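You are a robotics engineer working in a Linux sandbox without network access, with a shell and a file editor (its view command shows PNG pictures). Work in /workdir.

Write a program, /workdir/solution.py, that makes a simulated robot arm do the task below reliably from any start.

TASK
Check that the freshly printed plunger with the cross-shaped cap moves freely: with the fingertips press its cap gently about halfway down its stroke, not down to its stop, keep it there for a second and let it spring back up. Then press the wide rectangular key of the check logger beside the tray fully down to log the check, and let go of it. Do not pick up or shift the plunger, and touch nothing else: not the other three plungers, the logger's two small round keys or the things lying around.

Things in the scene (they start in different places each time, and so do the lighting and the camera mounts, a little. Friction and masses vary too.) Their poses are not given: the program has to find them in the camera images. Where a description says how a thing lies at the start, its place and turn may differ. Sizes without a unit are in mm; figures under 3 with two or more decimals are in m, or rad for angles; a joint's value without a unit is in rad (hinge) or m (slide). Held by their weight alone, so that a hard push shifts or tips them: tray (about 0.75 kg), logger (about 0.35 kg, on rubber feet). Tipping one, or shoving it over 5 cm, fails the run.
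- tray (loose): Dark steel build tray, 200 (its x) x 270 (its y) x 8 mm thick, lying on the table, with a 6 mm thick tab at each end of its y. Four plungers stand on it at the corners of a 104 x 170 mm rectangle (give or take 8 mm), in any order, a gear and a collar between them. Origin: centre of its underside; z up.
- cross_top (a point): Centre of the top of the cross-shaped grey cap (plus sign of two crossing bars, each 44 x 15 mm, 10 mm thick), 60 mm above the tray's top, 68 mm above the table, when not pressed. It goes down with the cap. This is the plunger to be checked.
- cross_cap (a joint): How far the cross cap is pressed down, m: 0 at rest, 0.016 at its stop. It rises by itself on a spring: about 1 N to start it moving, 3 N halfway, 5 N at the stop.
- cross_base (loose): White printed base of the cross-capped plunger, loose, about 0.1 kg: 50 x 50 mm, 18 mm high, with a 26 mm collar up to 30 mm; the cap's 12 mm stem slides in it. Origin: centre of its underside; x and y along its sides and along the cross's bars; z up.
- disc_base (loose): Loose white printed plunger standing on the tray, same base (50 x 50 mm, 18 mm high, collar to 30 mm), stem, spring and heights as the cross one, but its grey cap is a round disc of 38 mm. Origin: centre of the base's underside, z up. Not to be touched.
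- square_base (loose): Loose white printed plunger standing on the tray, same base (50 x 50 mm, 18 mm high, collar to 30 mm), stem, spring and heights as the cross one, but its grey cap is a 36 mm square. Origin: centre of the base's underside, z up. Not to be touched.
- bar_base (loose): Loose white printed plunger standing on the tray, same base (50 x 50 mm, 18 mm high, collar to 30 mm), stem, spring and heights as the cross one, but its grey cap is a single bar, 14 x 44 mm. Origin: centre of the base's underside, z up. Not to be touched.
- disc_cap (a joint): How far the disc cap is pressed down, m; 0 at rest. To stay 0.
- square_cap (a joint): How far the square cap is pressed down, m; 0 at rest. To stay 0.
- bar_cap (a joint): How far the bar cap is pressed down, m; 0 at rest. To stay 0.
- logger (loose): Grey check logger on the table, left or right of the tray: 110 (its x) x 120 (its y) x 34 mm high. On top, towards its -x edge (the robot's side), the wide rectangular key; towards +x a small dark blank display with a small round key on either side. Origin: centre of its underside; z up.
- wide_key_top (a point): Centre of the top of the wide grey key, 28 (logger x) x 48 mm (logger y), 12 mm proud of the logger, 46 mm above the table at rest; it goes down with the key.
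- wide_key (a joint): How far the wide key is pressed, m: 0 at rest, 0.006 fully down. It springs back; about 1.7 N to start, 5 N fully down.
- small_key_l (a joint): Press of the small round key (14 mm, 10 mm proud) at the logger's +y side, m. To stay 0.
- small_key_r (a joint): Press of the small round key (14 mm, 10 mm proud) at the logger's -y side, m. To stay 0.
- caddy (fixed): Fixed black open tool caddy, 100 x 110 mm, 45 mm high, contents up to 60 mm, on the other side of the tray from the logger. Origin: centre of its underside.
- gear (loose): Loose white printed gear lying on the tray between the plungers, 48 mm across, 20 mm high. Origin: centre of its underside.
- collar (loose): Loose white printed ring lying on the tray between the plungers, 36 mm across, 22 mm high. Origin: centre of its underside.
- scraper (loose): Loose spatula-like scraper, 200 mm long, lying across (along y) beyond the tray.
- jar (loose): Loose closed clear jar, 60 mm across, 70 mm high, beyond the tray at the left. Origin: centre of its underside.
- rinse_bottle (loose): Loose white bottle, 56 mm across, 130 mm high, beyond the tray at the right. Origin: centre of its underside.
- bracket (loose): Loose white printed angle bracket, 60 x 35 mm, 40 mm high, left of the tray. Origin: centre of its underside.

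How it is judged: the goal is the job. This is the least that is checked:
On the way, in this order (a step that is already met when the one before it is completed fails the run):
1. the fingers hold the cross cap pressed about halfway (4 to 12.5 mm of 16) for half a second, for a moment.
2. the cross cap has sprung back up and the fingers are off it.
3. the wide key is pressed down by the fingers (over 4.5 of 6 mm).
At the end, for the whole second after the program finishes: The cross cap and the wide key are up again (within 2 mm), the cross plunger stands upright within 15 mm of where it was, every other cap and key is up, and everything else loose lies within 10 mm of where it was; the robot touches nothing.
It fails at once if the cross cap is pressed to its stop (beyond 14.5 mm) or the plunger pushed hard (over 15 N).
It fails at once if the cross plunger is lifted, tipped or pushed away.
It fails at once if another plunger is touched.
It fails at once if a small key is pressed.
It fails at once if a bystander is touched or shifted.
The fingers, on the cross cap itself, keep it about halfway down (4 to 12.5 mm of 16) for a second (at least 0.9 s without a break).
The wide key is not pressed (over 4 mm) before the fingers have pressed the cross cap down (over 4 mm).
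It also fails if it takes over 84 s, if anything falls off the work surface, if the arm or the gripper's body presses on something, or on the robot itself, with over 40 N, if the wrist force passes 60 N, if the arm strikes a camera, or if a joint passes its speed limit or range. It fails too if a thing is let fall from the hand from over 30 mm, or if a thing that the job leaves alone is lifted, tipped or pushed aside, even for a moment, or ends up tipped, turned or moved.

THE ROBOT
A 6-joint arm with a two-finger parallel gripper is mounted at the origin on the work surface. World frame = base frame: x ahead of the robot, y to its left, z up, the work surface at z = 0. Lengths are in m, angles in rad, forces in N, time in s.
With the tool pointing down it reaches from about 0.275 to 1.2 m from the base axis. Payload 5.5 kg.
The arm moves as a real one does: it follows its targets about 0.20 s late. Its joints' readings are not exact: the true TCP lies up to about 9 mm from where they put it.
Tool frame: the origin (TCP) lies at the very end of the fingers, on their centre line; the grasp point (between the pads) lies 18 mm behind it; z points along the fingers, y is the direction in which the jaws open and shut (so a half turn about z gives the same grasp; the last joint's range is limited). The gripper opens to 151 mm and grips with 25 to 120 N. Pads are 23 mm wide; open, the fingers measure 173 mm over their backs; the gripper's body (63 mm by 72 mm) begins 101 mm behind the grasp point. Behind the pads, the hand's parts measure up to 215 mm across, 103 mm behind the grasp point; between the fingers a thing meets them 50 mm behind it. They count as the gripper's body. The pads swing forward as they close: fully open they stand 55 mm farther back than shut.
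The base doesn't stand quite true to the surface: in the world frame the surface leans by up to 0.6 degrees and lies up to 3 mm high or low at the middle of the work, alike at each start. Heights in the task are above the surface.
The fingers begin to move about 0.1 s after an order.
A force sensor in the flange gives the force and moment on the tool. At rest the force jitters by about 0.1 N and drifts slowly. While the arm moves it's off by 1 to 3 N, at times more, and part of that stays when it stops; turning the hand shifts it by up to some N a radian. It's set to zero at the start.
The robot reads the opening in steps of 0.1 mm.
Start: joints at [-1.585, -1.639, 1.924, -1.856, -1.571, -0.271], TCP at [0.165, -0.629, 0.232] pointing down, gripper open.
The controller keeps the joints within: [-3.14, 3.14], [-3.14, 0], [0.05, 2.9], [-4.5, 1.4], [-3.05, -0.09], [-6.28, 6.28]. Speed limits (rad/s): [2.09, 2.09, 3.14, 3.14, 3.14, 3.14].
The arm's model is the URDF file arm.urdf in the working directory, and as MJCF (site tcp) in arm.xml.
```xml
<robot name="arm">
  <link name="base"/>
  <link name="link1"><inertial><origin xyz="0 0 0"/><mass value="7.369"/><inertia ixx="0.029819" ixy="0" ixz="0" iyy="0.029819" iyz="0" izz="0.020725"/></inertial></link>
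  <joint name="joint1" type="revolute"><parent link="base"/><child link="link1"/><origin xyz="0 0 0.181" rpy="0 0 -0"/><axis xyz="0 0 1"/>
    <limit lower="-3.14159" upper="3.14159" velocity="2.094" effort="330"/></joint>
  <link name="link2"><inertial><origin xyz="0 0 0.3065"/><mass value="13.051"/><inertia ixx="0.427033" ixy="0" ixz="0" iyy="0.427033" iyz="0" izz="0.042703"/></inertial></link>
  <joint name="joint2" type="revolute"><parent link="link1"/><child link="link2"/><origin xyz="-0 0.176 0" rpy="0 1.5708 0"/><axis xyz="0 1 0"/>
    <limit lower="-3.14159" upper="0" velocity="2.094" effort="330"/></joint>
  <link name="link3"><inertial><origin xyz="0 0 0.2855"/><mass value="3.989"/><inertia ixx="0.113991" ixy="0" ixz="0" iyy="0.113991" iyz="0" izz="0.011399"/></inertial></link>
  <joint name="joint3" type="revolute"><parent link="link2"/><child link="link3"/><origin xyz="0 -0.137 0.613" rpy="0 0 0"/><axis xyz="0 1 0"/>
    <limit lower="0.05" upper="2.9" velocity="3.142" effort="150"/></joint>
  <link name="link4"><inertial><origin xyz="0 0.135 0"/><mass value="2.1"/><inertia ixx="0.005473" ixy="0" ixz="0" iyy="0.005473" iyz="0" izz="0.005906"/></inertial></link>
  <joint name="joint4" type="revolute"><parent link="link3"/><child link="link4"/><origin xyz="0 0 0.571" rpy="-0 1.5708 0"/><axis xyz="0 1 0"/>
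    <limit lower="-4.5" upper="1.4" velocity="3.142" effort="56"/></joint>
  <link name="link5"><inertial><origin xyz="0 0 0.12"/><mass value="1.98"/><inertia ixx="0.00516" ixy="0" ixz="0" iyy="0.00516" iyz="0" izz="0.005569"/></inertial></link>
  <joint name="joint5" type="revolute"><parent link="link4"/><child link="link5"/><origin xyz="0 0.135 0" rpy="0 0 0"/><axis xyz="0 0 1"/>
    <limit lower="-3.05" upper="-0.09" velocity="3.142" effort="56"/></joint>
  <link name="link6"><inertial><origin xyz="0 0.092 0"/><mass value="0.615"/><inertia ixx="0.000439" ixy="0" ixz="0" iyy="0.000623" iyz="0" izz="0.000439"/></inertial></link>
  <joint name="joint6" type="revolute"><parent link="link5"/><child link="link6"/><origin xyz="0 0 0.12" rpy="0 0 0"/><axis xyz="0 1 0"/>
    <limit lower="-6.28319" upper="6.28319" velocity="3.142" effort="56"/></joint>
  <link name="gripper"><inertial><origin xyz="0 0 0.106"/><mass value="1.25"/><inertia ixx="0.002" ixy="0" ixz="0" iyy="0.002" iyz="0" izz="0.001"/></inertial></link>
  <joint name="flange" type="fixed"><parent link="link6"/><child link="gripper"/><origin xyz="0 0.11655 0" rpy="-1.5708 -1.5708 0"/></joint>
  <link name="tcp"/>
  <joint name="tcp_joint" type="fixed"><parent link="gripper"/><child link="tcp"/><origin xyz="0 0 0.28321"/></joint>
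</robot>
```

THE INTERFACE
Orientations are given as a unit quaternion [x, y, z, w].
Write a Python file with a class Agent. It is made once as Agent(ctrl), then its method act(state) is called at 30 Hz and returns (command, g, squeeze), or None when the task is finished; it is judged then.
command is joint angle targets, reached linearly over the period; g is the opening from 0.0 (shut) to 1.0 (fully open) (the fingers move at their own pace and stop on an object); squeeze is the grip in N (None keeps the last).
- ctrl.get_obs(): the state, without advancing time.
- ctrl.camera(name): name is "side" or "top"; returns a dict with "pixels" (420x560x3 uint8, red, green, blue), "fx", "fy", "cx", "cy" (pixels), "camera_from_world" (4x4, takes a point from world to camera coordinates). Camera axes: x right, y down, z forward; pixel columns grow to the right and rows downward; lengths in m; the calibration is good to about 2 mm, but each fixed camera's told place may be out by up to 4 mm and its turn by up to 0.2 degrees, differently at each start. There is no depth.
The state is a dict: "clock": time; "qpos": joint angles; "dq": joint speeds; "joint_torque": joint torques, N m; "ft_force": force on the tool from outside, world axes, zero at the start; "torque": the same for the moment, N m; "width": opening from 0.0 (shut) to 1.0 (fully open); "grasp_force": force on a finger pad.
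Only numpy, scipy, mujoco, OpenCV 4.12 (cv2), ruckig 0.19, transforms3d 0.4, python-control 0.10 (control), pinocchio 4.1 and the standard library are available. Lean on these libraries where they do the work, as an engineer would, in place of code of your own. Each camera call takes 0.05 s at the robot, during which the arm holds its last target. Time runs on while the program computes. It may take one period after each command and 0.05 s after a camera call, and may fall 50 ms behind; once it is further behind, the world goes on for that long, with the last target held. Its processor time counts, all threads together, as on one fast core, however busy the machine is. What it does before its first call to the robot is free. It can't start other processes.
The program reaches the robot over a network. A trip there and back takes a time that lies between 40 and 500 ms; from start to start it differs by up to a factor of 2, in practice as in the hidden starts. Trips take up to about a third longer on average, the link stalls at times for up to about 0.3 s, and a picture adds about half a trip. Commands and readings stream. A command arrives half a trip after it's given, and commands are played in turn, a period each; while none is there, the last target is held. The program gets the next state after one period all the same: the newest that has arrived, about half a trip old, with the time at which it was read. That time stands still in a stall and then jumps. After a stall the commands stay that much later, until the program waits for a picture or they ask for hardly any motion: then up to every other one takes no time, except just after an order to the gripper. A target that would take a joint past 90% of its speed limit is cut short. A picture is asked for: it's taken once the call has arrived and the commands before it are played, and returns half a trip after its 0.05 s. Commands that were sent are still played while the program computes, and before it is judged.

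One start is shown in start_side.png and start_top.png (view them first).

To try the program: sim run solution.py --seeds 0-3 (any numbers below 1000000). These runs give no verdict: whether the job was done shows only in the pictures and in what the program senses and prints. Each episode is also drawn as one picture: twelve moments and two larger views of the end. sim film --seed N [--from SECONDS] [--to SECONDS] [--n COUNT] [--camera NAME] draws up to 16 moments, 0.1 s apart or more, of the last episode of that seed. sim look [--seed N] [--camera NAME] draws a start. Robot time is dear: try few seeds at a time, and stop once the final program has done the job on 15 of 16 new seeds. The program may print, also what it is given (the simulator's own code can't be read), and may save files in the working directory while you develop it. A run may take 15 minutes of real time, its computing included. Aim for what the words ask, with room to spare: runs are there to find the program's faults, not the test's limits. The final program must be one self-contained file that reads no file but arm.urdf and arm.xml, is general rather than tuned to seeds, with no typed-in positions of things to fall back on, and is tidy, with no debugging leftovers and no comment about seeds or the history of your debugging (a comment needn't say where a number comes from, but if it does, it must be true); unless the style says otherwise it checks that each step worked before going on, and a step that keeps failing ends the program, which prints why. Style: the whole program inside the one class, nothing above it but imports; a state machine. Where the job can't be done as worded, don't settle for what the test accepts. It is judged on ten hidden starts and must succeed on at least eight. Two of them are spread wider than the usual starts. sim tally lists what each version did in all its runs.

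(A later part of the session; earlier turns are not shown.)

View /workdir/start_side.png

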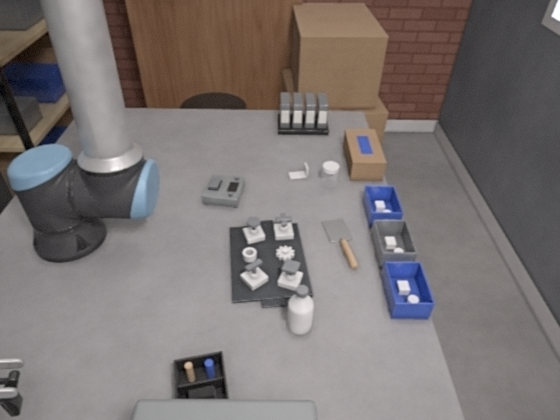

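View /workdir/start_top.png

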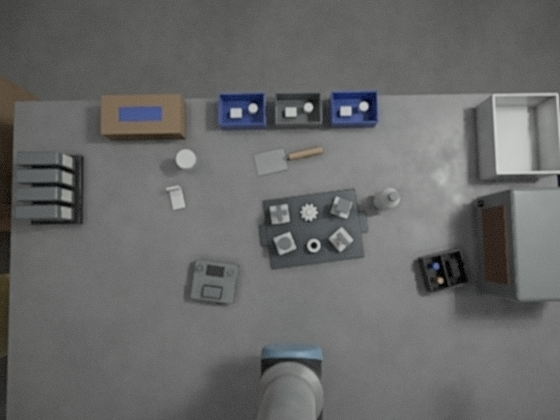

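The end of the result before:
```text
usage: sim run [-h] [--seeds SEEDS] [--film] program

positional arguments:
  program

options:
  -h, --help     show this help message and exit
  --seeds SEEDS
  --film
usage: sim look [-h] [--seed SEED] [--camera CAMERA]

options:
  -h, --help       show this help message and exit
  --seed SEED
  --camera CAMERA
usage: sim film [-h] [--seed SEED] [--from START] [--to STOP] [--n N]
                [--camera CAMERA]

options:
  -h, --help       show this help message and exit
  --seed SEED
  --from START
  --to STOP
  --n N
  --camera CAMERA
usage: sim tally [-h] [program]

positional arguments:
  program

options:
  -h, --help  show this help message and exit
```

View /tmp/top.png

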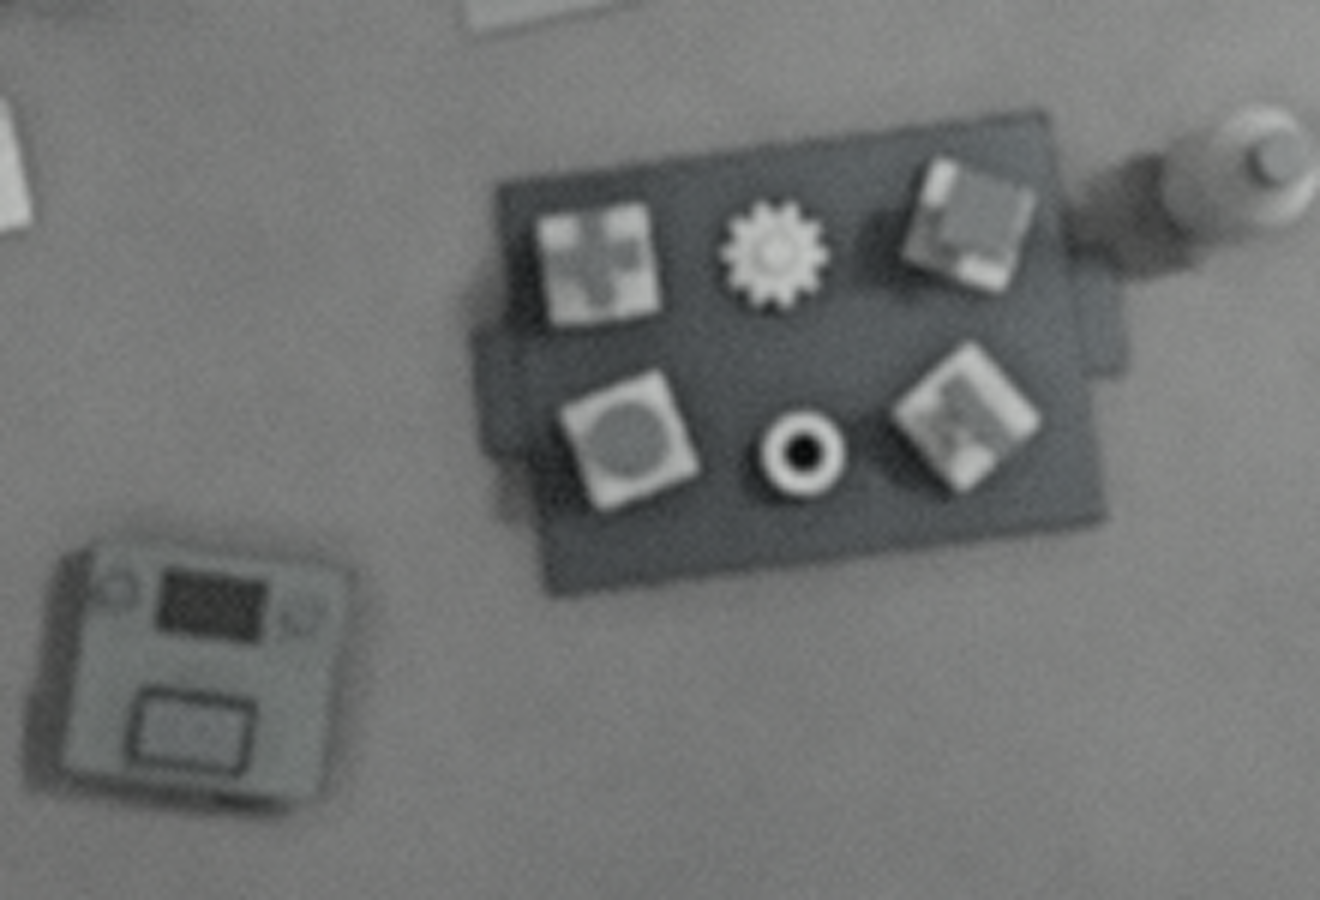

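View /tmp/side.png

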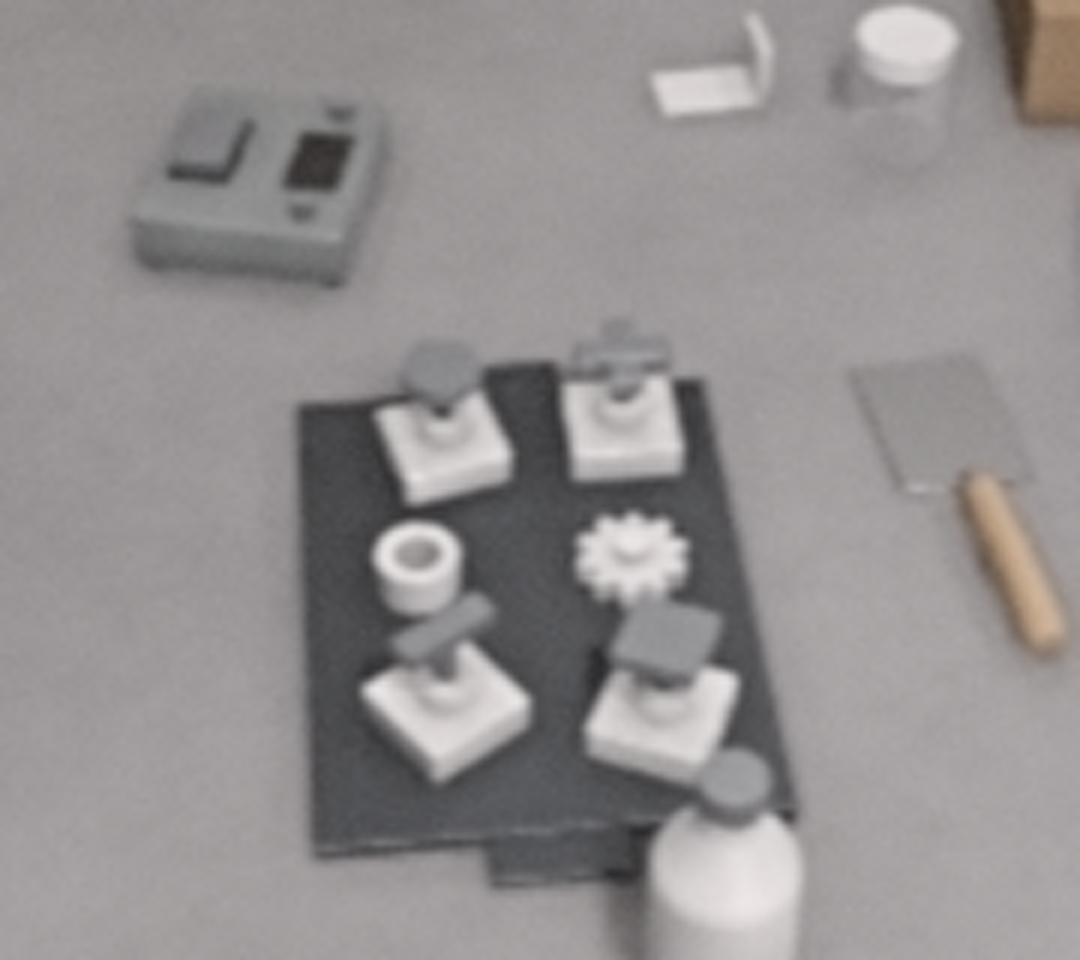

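```bash
cd /workdir; mkdir -p data; cat > grab.py <<'E'
import numpy as np, pickle, glob
class Agent:
    def __init__(s, ctrl): s.c=ctrl
    def act(s, st):
        d={n:[s.c.camera(n) for _ in range(4)] for n in ('top','side')}
        k=len(glob.glob('data/s*.pkl'))
        import hashlib
        h=hashlib.md5(d['top'][0]['camera_from_world'].tobytes()).hexdigest()[:6]
        pickle.dump(d,open(f'data/s_{h}.pkl','wb'))
        print(h, s.c.get_obs())
        for n in d: print(n,{k:v for k,v in d[n][0].items() if k!='pixels'})
        return None
E
time sim run grab.py --seeds 0-1; ls data pics
```

```text
seed 0: ran (4.37 s)
  peaks (forces smoothed over 0.04 s; joint_speed as a share of its limit): {'wrist_N': 0.05, 'joint_speed': 0.0}
  printed:
    48d5b5 {'clock': 2.9583, 'qpos': array([-1.58500021, -1.63869998,  1.92419921, -1.85630075, -1.57080046,
           -0.27099669]), 'dq': array([-0.00022095, -0.00041263,  0.00049829,  0.00055345,  0.00068196,
            0.00035609]), 'joint_torque': array([ 1.54837059e-01, -3.93956328e+01, -4.74409300e+01, -4.54947631e+00,
            1.12131904e-02, -6.27166394e-03]), 'ft_force': array([ 0.20956884,  0.25559007, -0.17911547]), 'torque': array([-0.00420758, -0.00681537, -0.00090472]), 'grasp_force': 0.0, 'width': 1.0}
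    top {'fx': 424.3145472860681, 'fy': 424.3145472860681, 'cx': 280.34039682007347, 'cy': 215.00690268093584, 'camera_from_world': array([[ 0.01249891, -0.99990212, -0.00628687,  0.00902639],
           [-0.99741979, -0.01202288, -0.07077583,  0.58857607],
           [ 0.07069332,  0.00715527, -0.99747243,  1.18041605],
           [ 0.        ,  0.        ,  0.        ,  1.        ]])}
    side {'fx': 419.67380091635647, 'fy': 419.67380091635647, 'cx': 280.0402571464424, 'cy': 214.5350448422082, 'camera_from_world': array([[ 0.99893344, -0.04251606, -0.01801011, -0.58499986],
           [-0.04157829, -0.65864046, -0.75130819,  0.08357996],
           [ 0.02008047,  0.7512557 , -0.65970573,  1.17816146],
           [ 0.        ,  0.        ,  0.        ,  1.        ]])}
seed 1: ran (5.72 s)
  peaks (forces smoothed over 0.04 s; joint_speed as a share of its limit): {'wrist_N': 0.05, 'joint_speed': 0.0}
  printed:
    53ba50 {'clock': 4.2417, 'qpos': array([-1.58500071, -1.63869987,  1.92419992, -1.85629971, -1.57080075,
           -0.27100005]), 'dq': array([-6.42877064e-04, -7.77539148e-05, -1.17374317e-03,  1.95010677e-04,
            2.42662192e-04, -3.57645212e-05]), 'joint_torque': array([ 1.14337640e-01, -3.93713042e+01, -4.74414628e+01, -4.60371576e+00,
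            1.43341621e-02, -1.02836871e-02]), 'ft_force': array([0.00089753, 0.37861114, 0.21970049]), 'torque': array([ 0.01132776,  0.00242151, -0.00073548]), 'grasp_force': 0.0, 'width': 1.0}
    top {'fx': 424.3145472860681, 'fy': 424.3145472860681, 'cx': 280.34039682007347, 'cy': 215.00690268093584, 'camera_from_world': array([[ 0.01440843, -0.99967942,  0.02081956, -0.0046602 ],
           [-0.99719459, -0.01589596, -0.07314548,  0.59219753],
           [ 0.07345298, -0.01970724, -0.99710395,  1.16267216],
           [ 0.        ,  0.        ,  0.        ,  1.        ]])}
    side {'fx': 419.67380091635647, 'fy': 419.67380091635647, 'cx': 280.0402571464424, 'cy': 214.5350448422082, 'camera_from_world': array([[ 9.99912941e-01, -8.18083872e-04, -1.31697023e-02,
            -5.70366913e-01],
           [-1.05592655e-02, -6.48133261e-01, -7.61453727e-01,
             7.86677585e-02],
           [-7.91278908e-03,  7.61526498e-01, -6.48085473e-01,
             1.19204818e+00],
           [ 0.00000000e+00,  0.00000000e+00,  0.00000000e+00,
             1.00000000e+00]])}
2 run
data:
s_48d5b5.pkl
s_53ba50.pkl

pics:

real	0m5.138s
user	0m0.012s
sys	0m0.012s
```

```bash
cd /workdir; sed -i 's/print(h, s.c.get_obs())/print(h)/; /for n in d: print/d; s/range(4)/range(3)/' grab.py; sim run grab.py --seeds 2-15 | grep -A0 -E "^seed|^    " | paste - -; cat > mont.py <<'E'
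import pickle,glob,cv2,numpy as np,os
fs=sorted(glob.glob('data/s_*.pkl'),key=os.path.getmtime)
for n in ('top','side'):
    ims=[]
    for f in fs:
        d=pickle.load(open(f,'rb'))
        im=np.mean([x['pixels'] for x in d[n]],0).astype(np.uint8)[...,::-1]
        im=im[120:360,90:490] if n=='top' else im[130:420,120:420]
        ims.append(im)
    cv2.imwrite(f'/tmp/{n}.png',np.vstack([np.hstack(ims[i:i+4]) for i in range(0,16,4)]))
E
python mont.py
```

View /tmp/top.png

View /tmp/side.png

```text
seed 2: ran (3.7 s)	--
    280c50	seed 3: ran (3.81 s)
--	    94e4a8
seed 4: ran (4.19 s)	--
    a374a8	seed 5: ran (4.41 s)
--	    17de61
seed 6: ran (4.07 s)	--
    7e749b	seed 7: ran (4.28 s)
--	    670750
seed 8: ran (4.18 s)	--
    ffd30e	seed 9: ran (4.02 s)
--	    1b1af9
seed 10: ran (4.51 s)	--
    ed16c3	seed 11: ran (4.72 s)
--	    c7597f
seed 12: ran (3.8 s)	--
    e09cda	seed 13: ran (3.8 s)
--	    0b8adf
seed 14: ran (3.63 s)	--
    0160be	seed 15: ran (5.38 s)
--	    afd8b0
```

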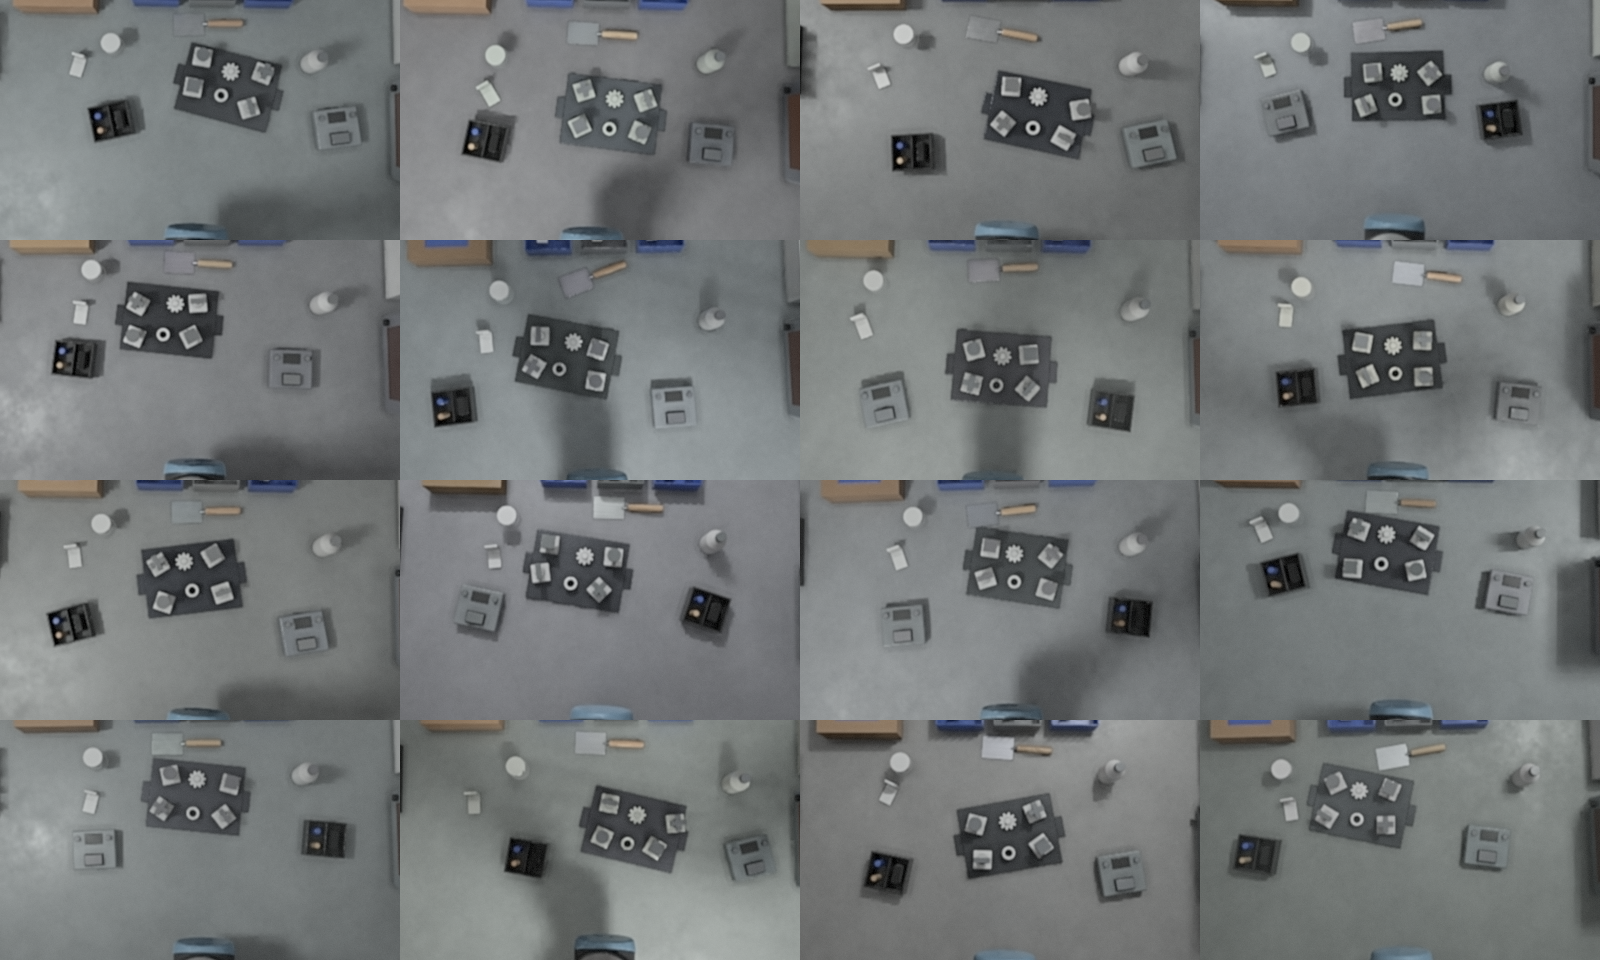

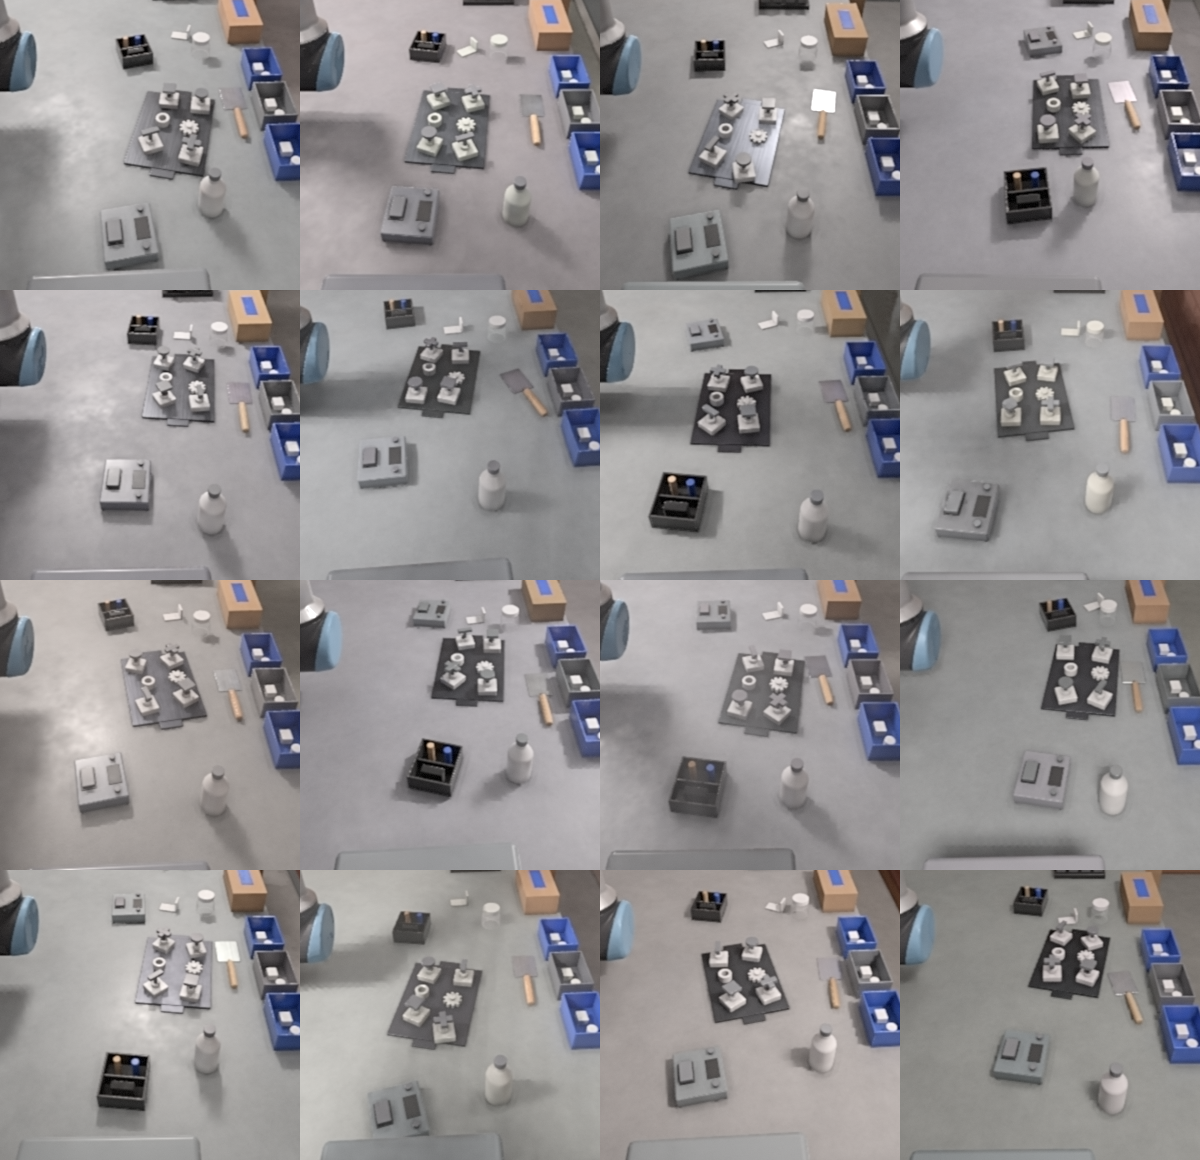

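```bash
cd /workdir; cat > util.py <<'E'
import pickle,glob,cv2,numpy as np,os
def load():
    out=[]
    for f in sorted(glob.glob('data/s_*.pkl'),key=os.path.getmtime):
        d=pickle.load(open(f,'rb')); o={}
        for n in d:
            o[n]=dict(d[n][0]); o[n]['rgb']=np.mean([x['pixels'] for x in d[n]],0).astype(np.float32); o[n]['grey']=o[n]['rgb'].mean(2)
        o['raw']=d
        out.append(o)
    return out
def proj(c,P):
    T=c['camera_from_world']; p=P@T[:3,:3].T+T[:3,3]
    return np.stack([c['fx']*p[...,0]/p[...,2]+c['cx'],c['fy']*p[...,1]/p[...,2]+c['cy']],-1)
def rect(c,ctr,z,half,res,yaw=0,key='grey'):
    a=np.arange(half[0],-half[0]-1e-9,-res); b=np.arange(half[1],-half[1]-1e-9,-res)
    A,B=np.meshgrid(a,b,indexing='ij'); cs,sn=np.cos(yaw),np.sin(yaw)
    P=np.stack([ctr[0]+cs*A-sn*B,ctr[1]+sn*A+cs*B,np.full_like(A,z)],-1)
    uv=proj(c,P).astype(np.float32)
    return cv2.remap(c[key],uv[...,0],uv[...,1],cv2.INTER_CUBIC)
E
python -c "
from util import *
D=load()
ims=[rect(d['top'],(0.6,0),0.03,(0.2,0.48),0.001,key='rgb') for d in D[:8]]
cv2.imwrite('/tmp/a.png',np.clip(1.3*np.vstack([np.hstack(ims[i:i+2]) for i in range(0,8,2)]),0,255)[...,::-1])
for d in D[:3]:
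  for n in ('top','side'): print(np.linalg.inv(d[n]['camera_from_world'])[:3,3], np.std(d['raw'][n][0]['pixels'].astype(float)-d['raw'][n][1]['pixels'])/1.41)
"
```

View /tmp/a.png

```text
[0.50349707 0.0076557  1.21914618] 2.4380314303014323
[ 0.564193   -0.85492326  0.82949826] 1.5997070648724716
[0.50520159 0.0276679  1.2027186 ] 2.482975806001734
[ 0.58058036 -0.85725569  0.8249394 ] 1.4899969162676971
[ 5.01259049e-01 -2.85033553e-05  1.20160763e+00] 2.3921173431563667
[ 0.56508753 -0.84762122  0.83288265] 1.7565247537262902
[ WARN:0@0.378] global loadsave.cpp:1063 imwrite_ Unsupported depth image for selected encoder is fallbacked to CV_8U.
```

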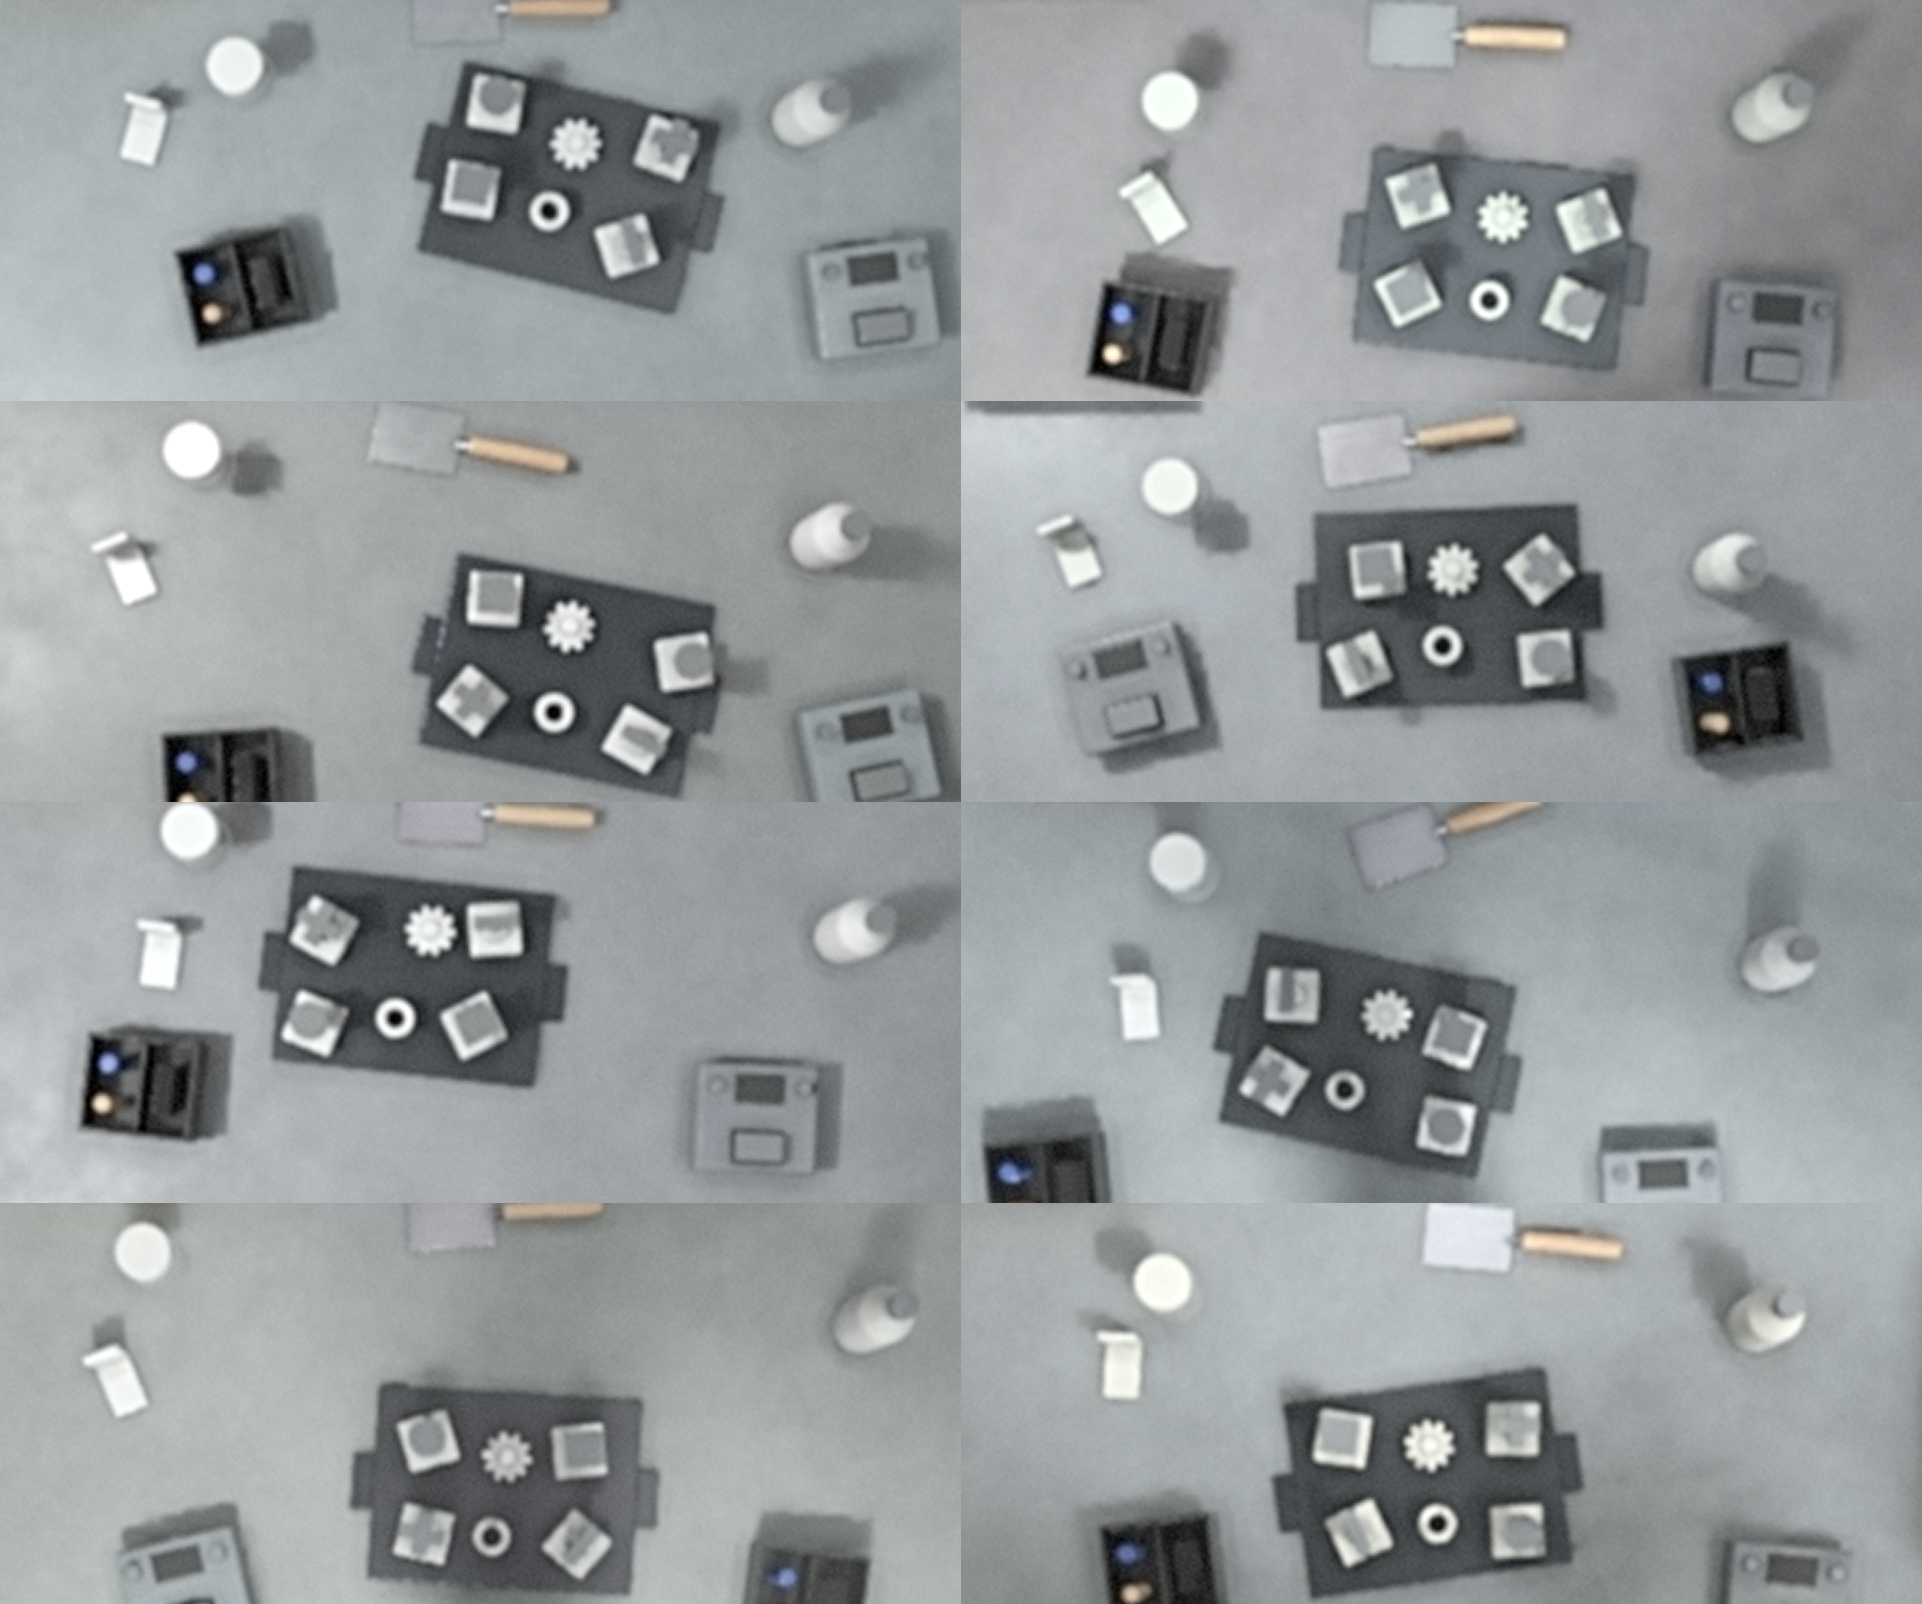

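```bash
cd /workdir; cat > det.py <<'E'
from util import *
import itertools,time
RES=0.002; CTR=(0.6,0); HALF=(0.36,0.6)
def grid(h,yaw):
    a=np.arange(h,-h-1e-9,-RES); A,B=np.meshgrid(a,a,indexing='ij'); c,s=np.cos(yaw),np.sin(yaw)
    return c*A+s*B,-s*A+c*B
def box(x,y,hx,hy): return np.clip(0.5-np.maximum(abs(x)-hx,abs(y)-hy)/0.004,0,1)
def peaks(img,tpl,yaws,h,n,sep):
    S=np.array([cv2.matchTemplate(img,tpl(*grid(h,w)).astype(np.float32),cv2.TM_CCOEFF_NORMED) for w in yaws])
    b=S.max(0); out=[]
    for _ in range(n):
        i,j=np.unravel_index(b.argmax(),b.shape)
        out.append((CTR[0]+HALF[0]-h-i*RES,CTR[1]+HALF[1]-h-j*RES,yaws[S[:,i,j].argmax()],b[i,j]))
        cv2.circle(b,(int(j),int(i)),int(sep/RES),-1,-1)
    return np.array(out)
def bases(c):
    img=np.log(np.maximum(rect(c,CTR,0.026,HALF,RES),0)+10)
    P=peaks(img,lambda x,y:box(x,y,.025,.025)-0.3*box(x,y,.016,.016),np.radians(np.arange(-45,45,10)),0.036,10,0.045)
    best=None
    want=np.array([104,104,170,170,199,199])/1e3
    for q in itertools.combinations(range(len(P)),4):
        p=P[list(q)]; d=np.sort([np.hypot(*(a[:2]-b[:2])) for a,b in itertools.combinations(p,2)])
        e=abs(d-want).max()
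        if e<0.04 and (best is None or p[:,3].sum()>best[0]): best=(p[:,3].sum(),p,e)
    return best[1],best[2],P
if __name__=='__main__':
    D=load(); rows=[]
    for d in D:
        p,e,P=bases(d['top']); print(np.round(p[:,3],2),round(e,3),np.round(P[4:7,3],2))
        row=[]
        for n in ('top','side'):
          for x in p:
            uv=proj(d[n],np.array([x[0],x[1],0.04]))
            im=cv2.getRectSubPix(d[n]['rgb'],(36,36),tuple(map(float,uv)))
            row.append(cv2.resize(im,None,fx=6,fy=6,interpolation=cv2.INTER_CUBIC))
        rows.append(np.hstack(row))
    for k in (0,1): cv2.imwrite(f'/tmp/a{k}.png',np.clip(np.vstack(rows[8*k:8*k+8])*1.15,0,255).astype(np.uint8)[...,::-1])
E
python det.py
```

View /tmp/a0.png

View /tmp/a1.png

```text
[0.88 0.88 0.85 0.85] 0.015 [0.83 0.81 0.7 ]
[0.89 0.88 0.88 0.87] 0.013 [0.8  0.8  0.66]
[0.9  0.88 0.88 0.86] 0.029 [0.84 0.79 0.68]
[0.9  0.88 0.87 0.87] 0.016 [0.76 0.72 0.71]
[0.9  0.89 0.85 0.85] 0.021 [0.83 0.81 0.72]
[0.91 0.88 0.88 0.87] 0.016 [0.82 0.69 0.65]
[0.93 0.9  0.89 0.89] 0.022 [0.8  0.7  0.68]
[0.92 0.92 0.91 0.9 ] 0.013 [0.81 0.69 0.64]
[0.91 0.91 0.89 0.88] 0.015 [0.83 0.82 0.73]
[0.86 0.86 0.85 0.74] 0.02 [0.74 0.7  0.66]
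[0.91 0.89 0.89 0.87] 0.018 [0.83 0.8  0.7 ]
[0.87 0.86 0.86 0.85] 0.014 [0.84 0.69 0.58]
[0.9  0.89 0.87 0.81] 0.01 [0.8  0.75 0.75]
[0.9  0.89 0.8  0.76] 0.019 [0.76 0.68 0.64]
[0.88 0.87 0.85 0.82] 0.008 [0.82 0.67 0.64]
[0.89 0.88 0.85 0.84] 0.014 [0.84 0.69 0.66]
```

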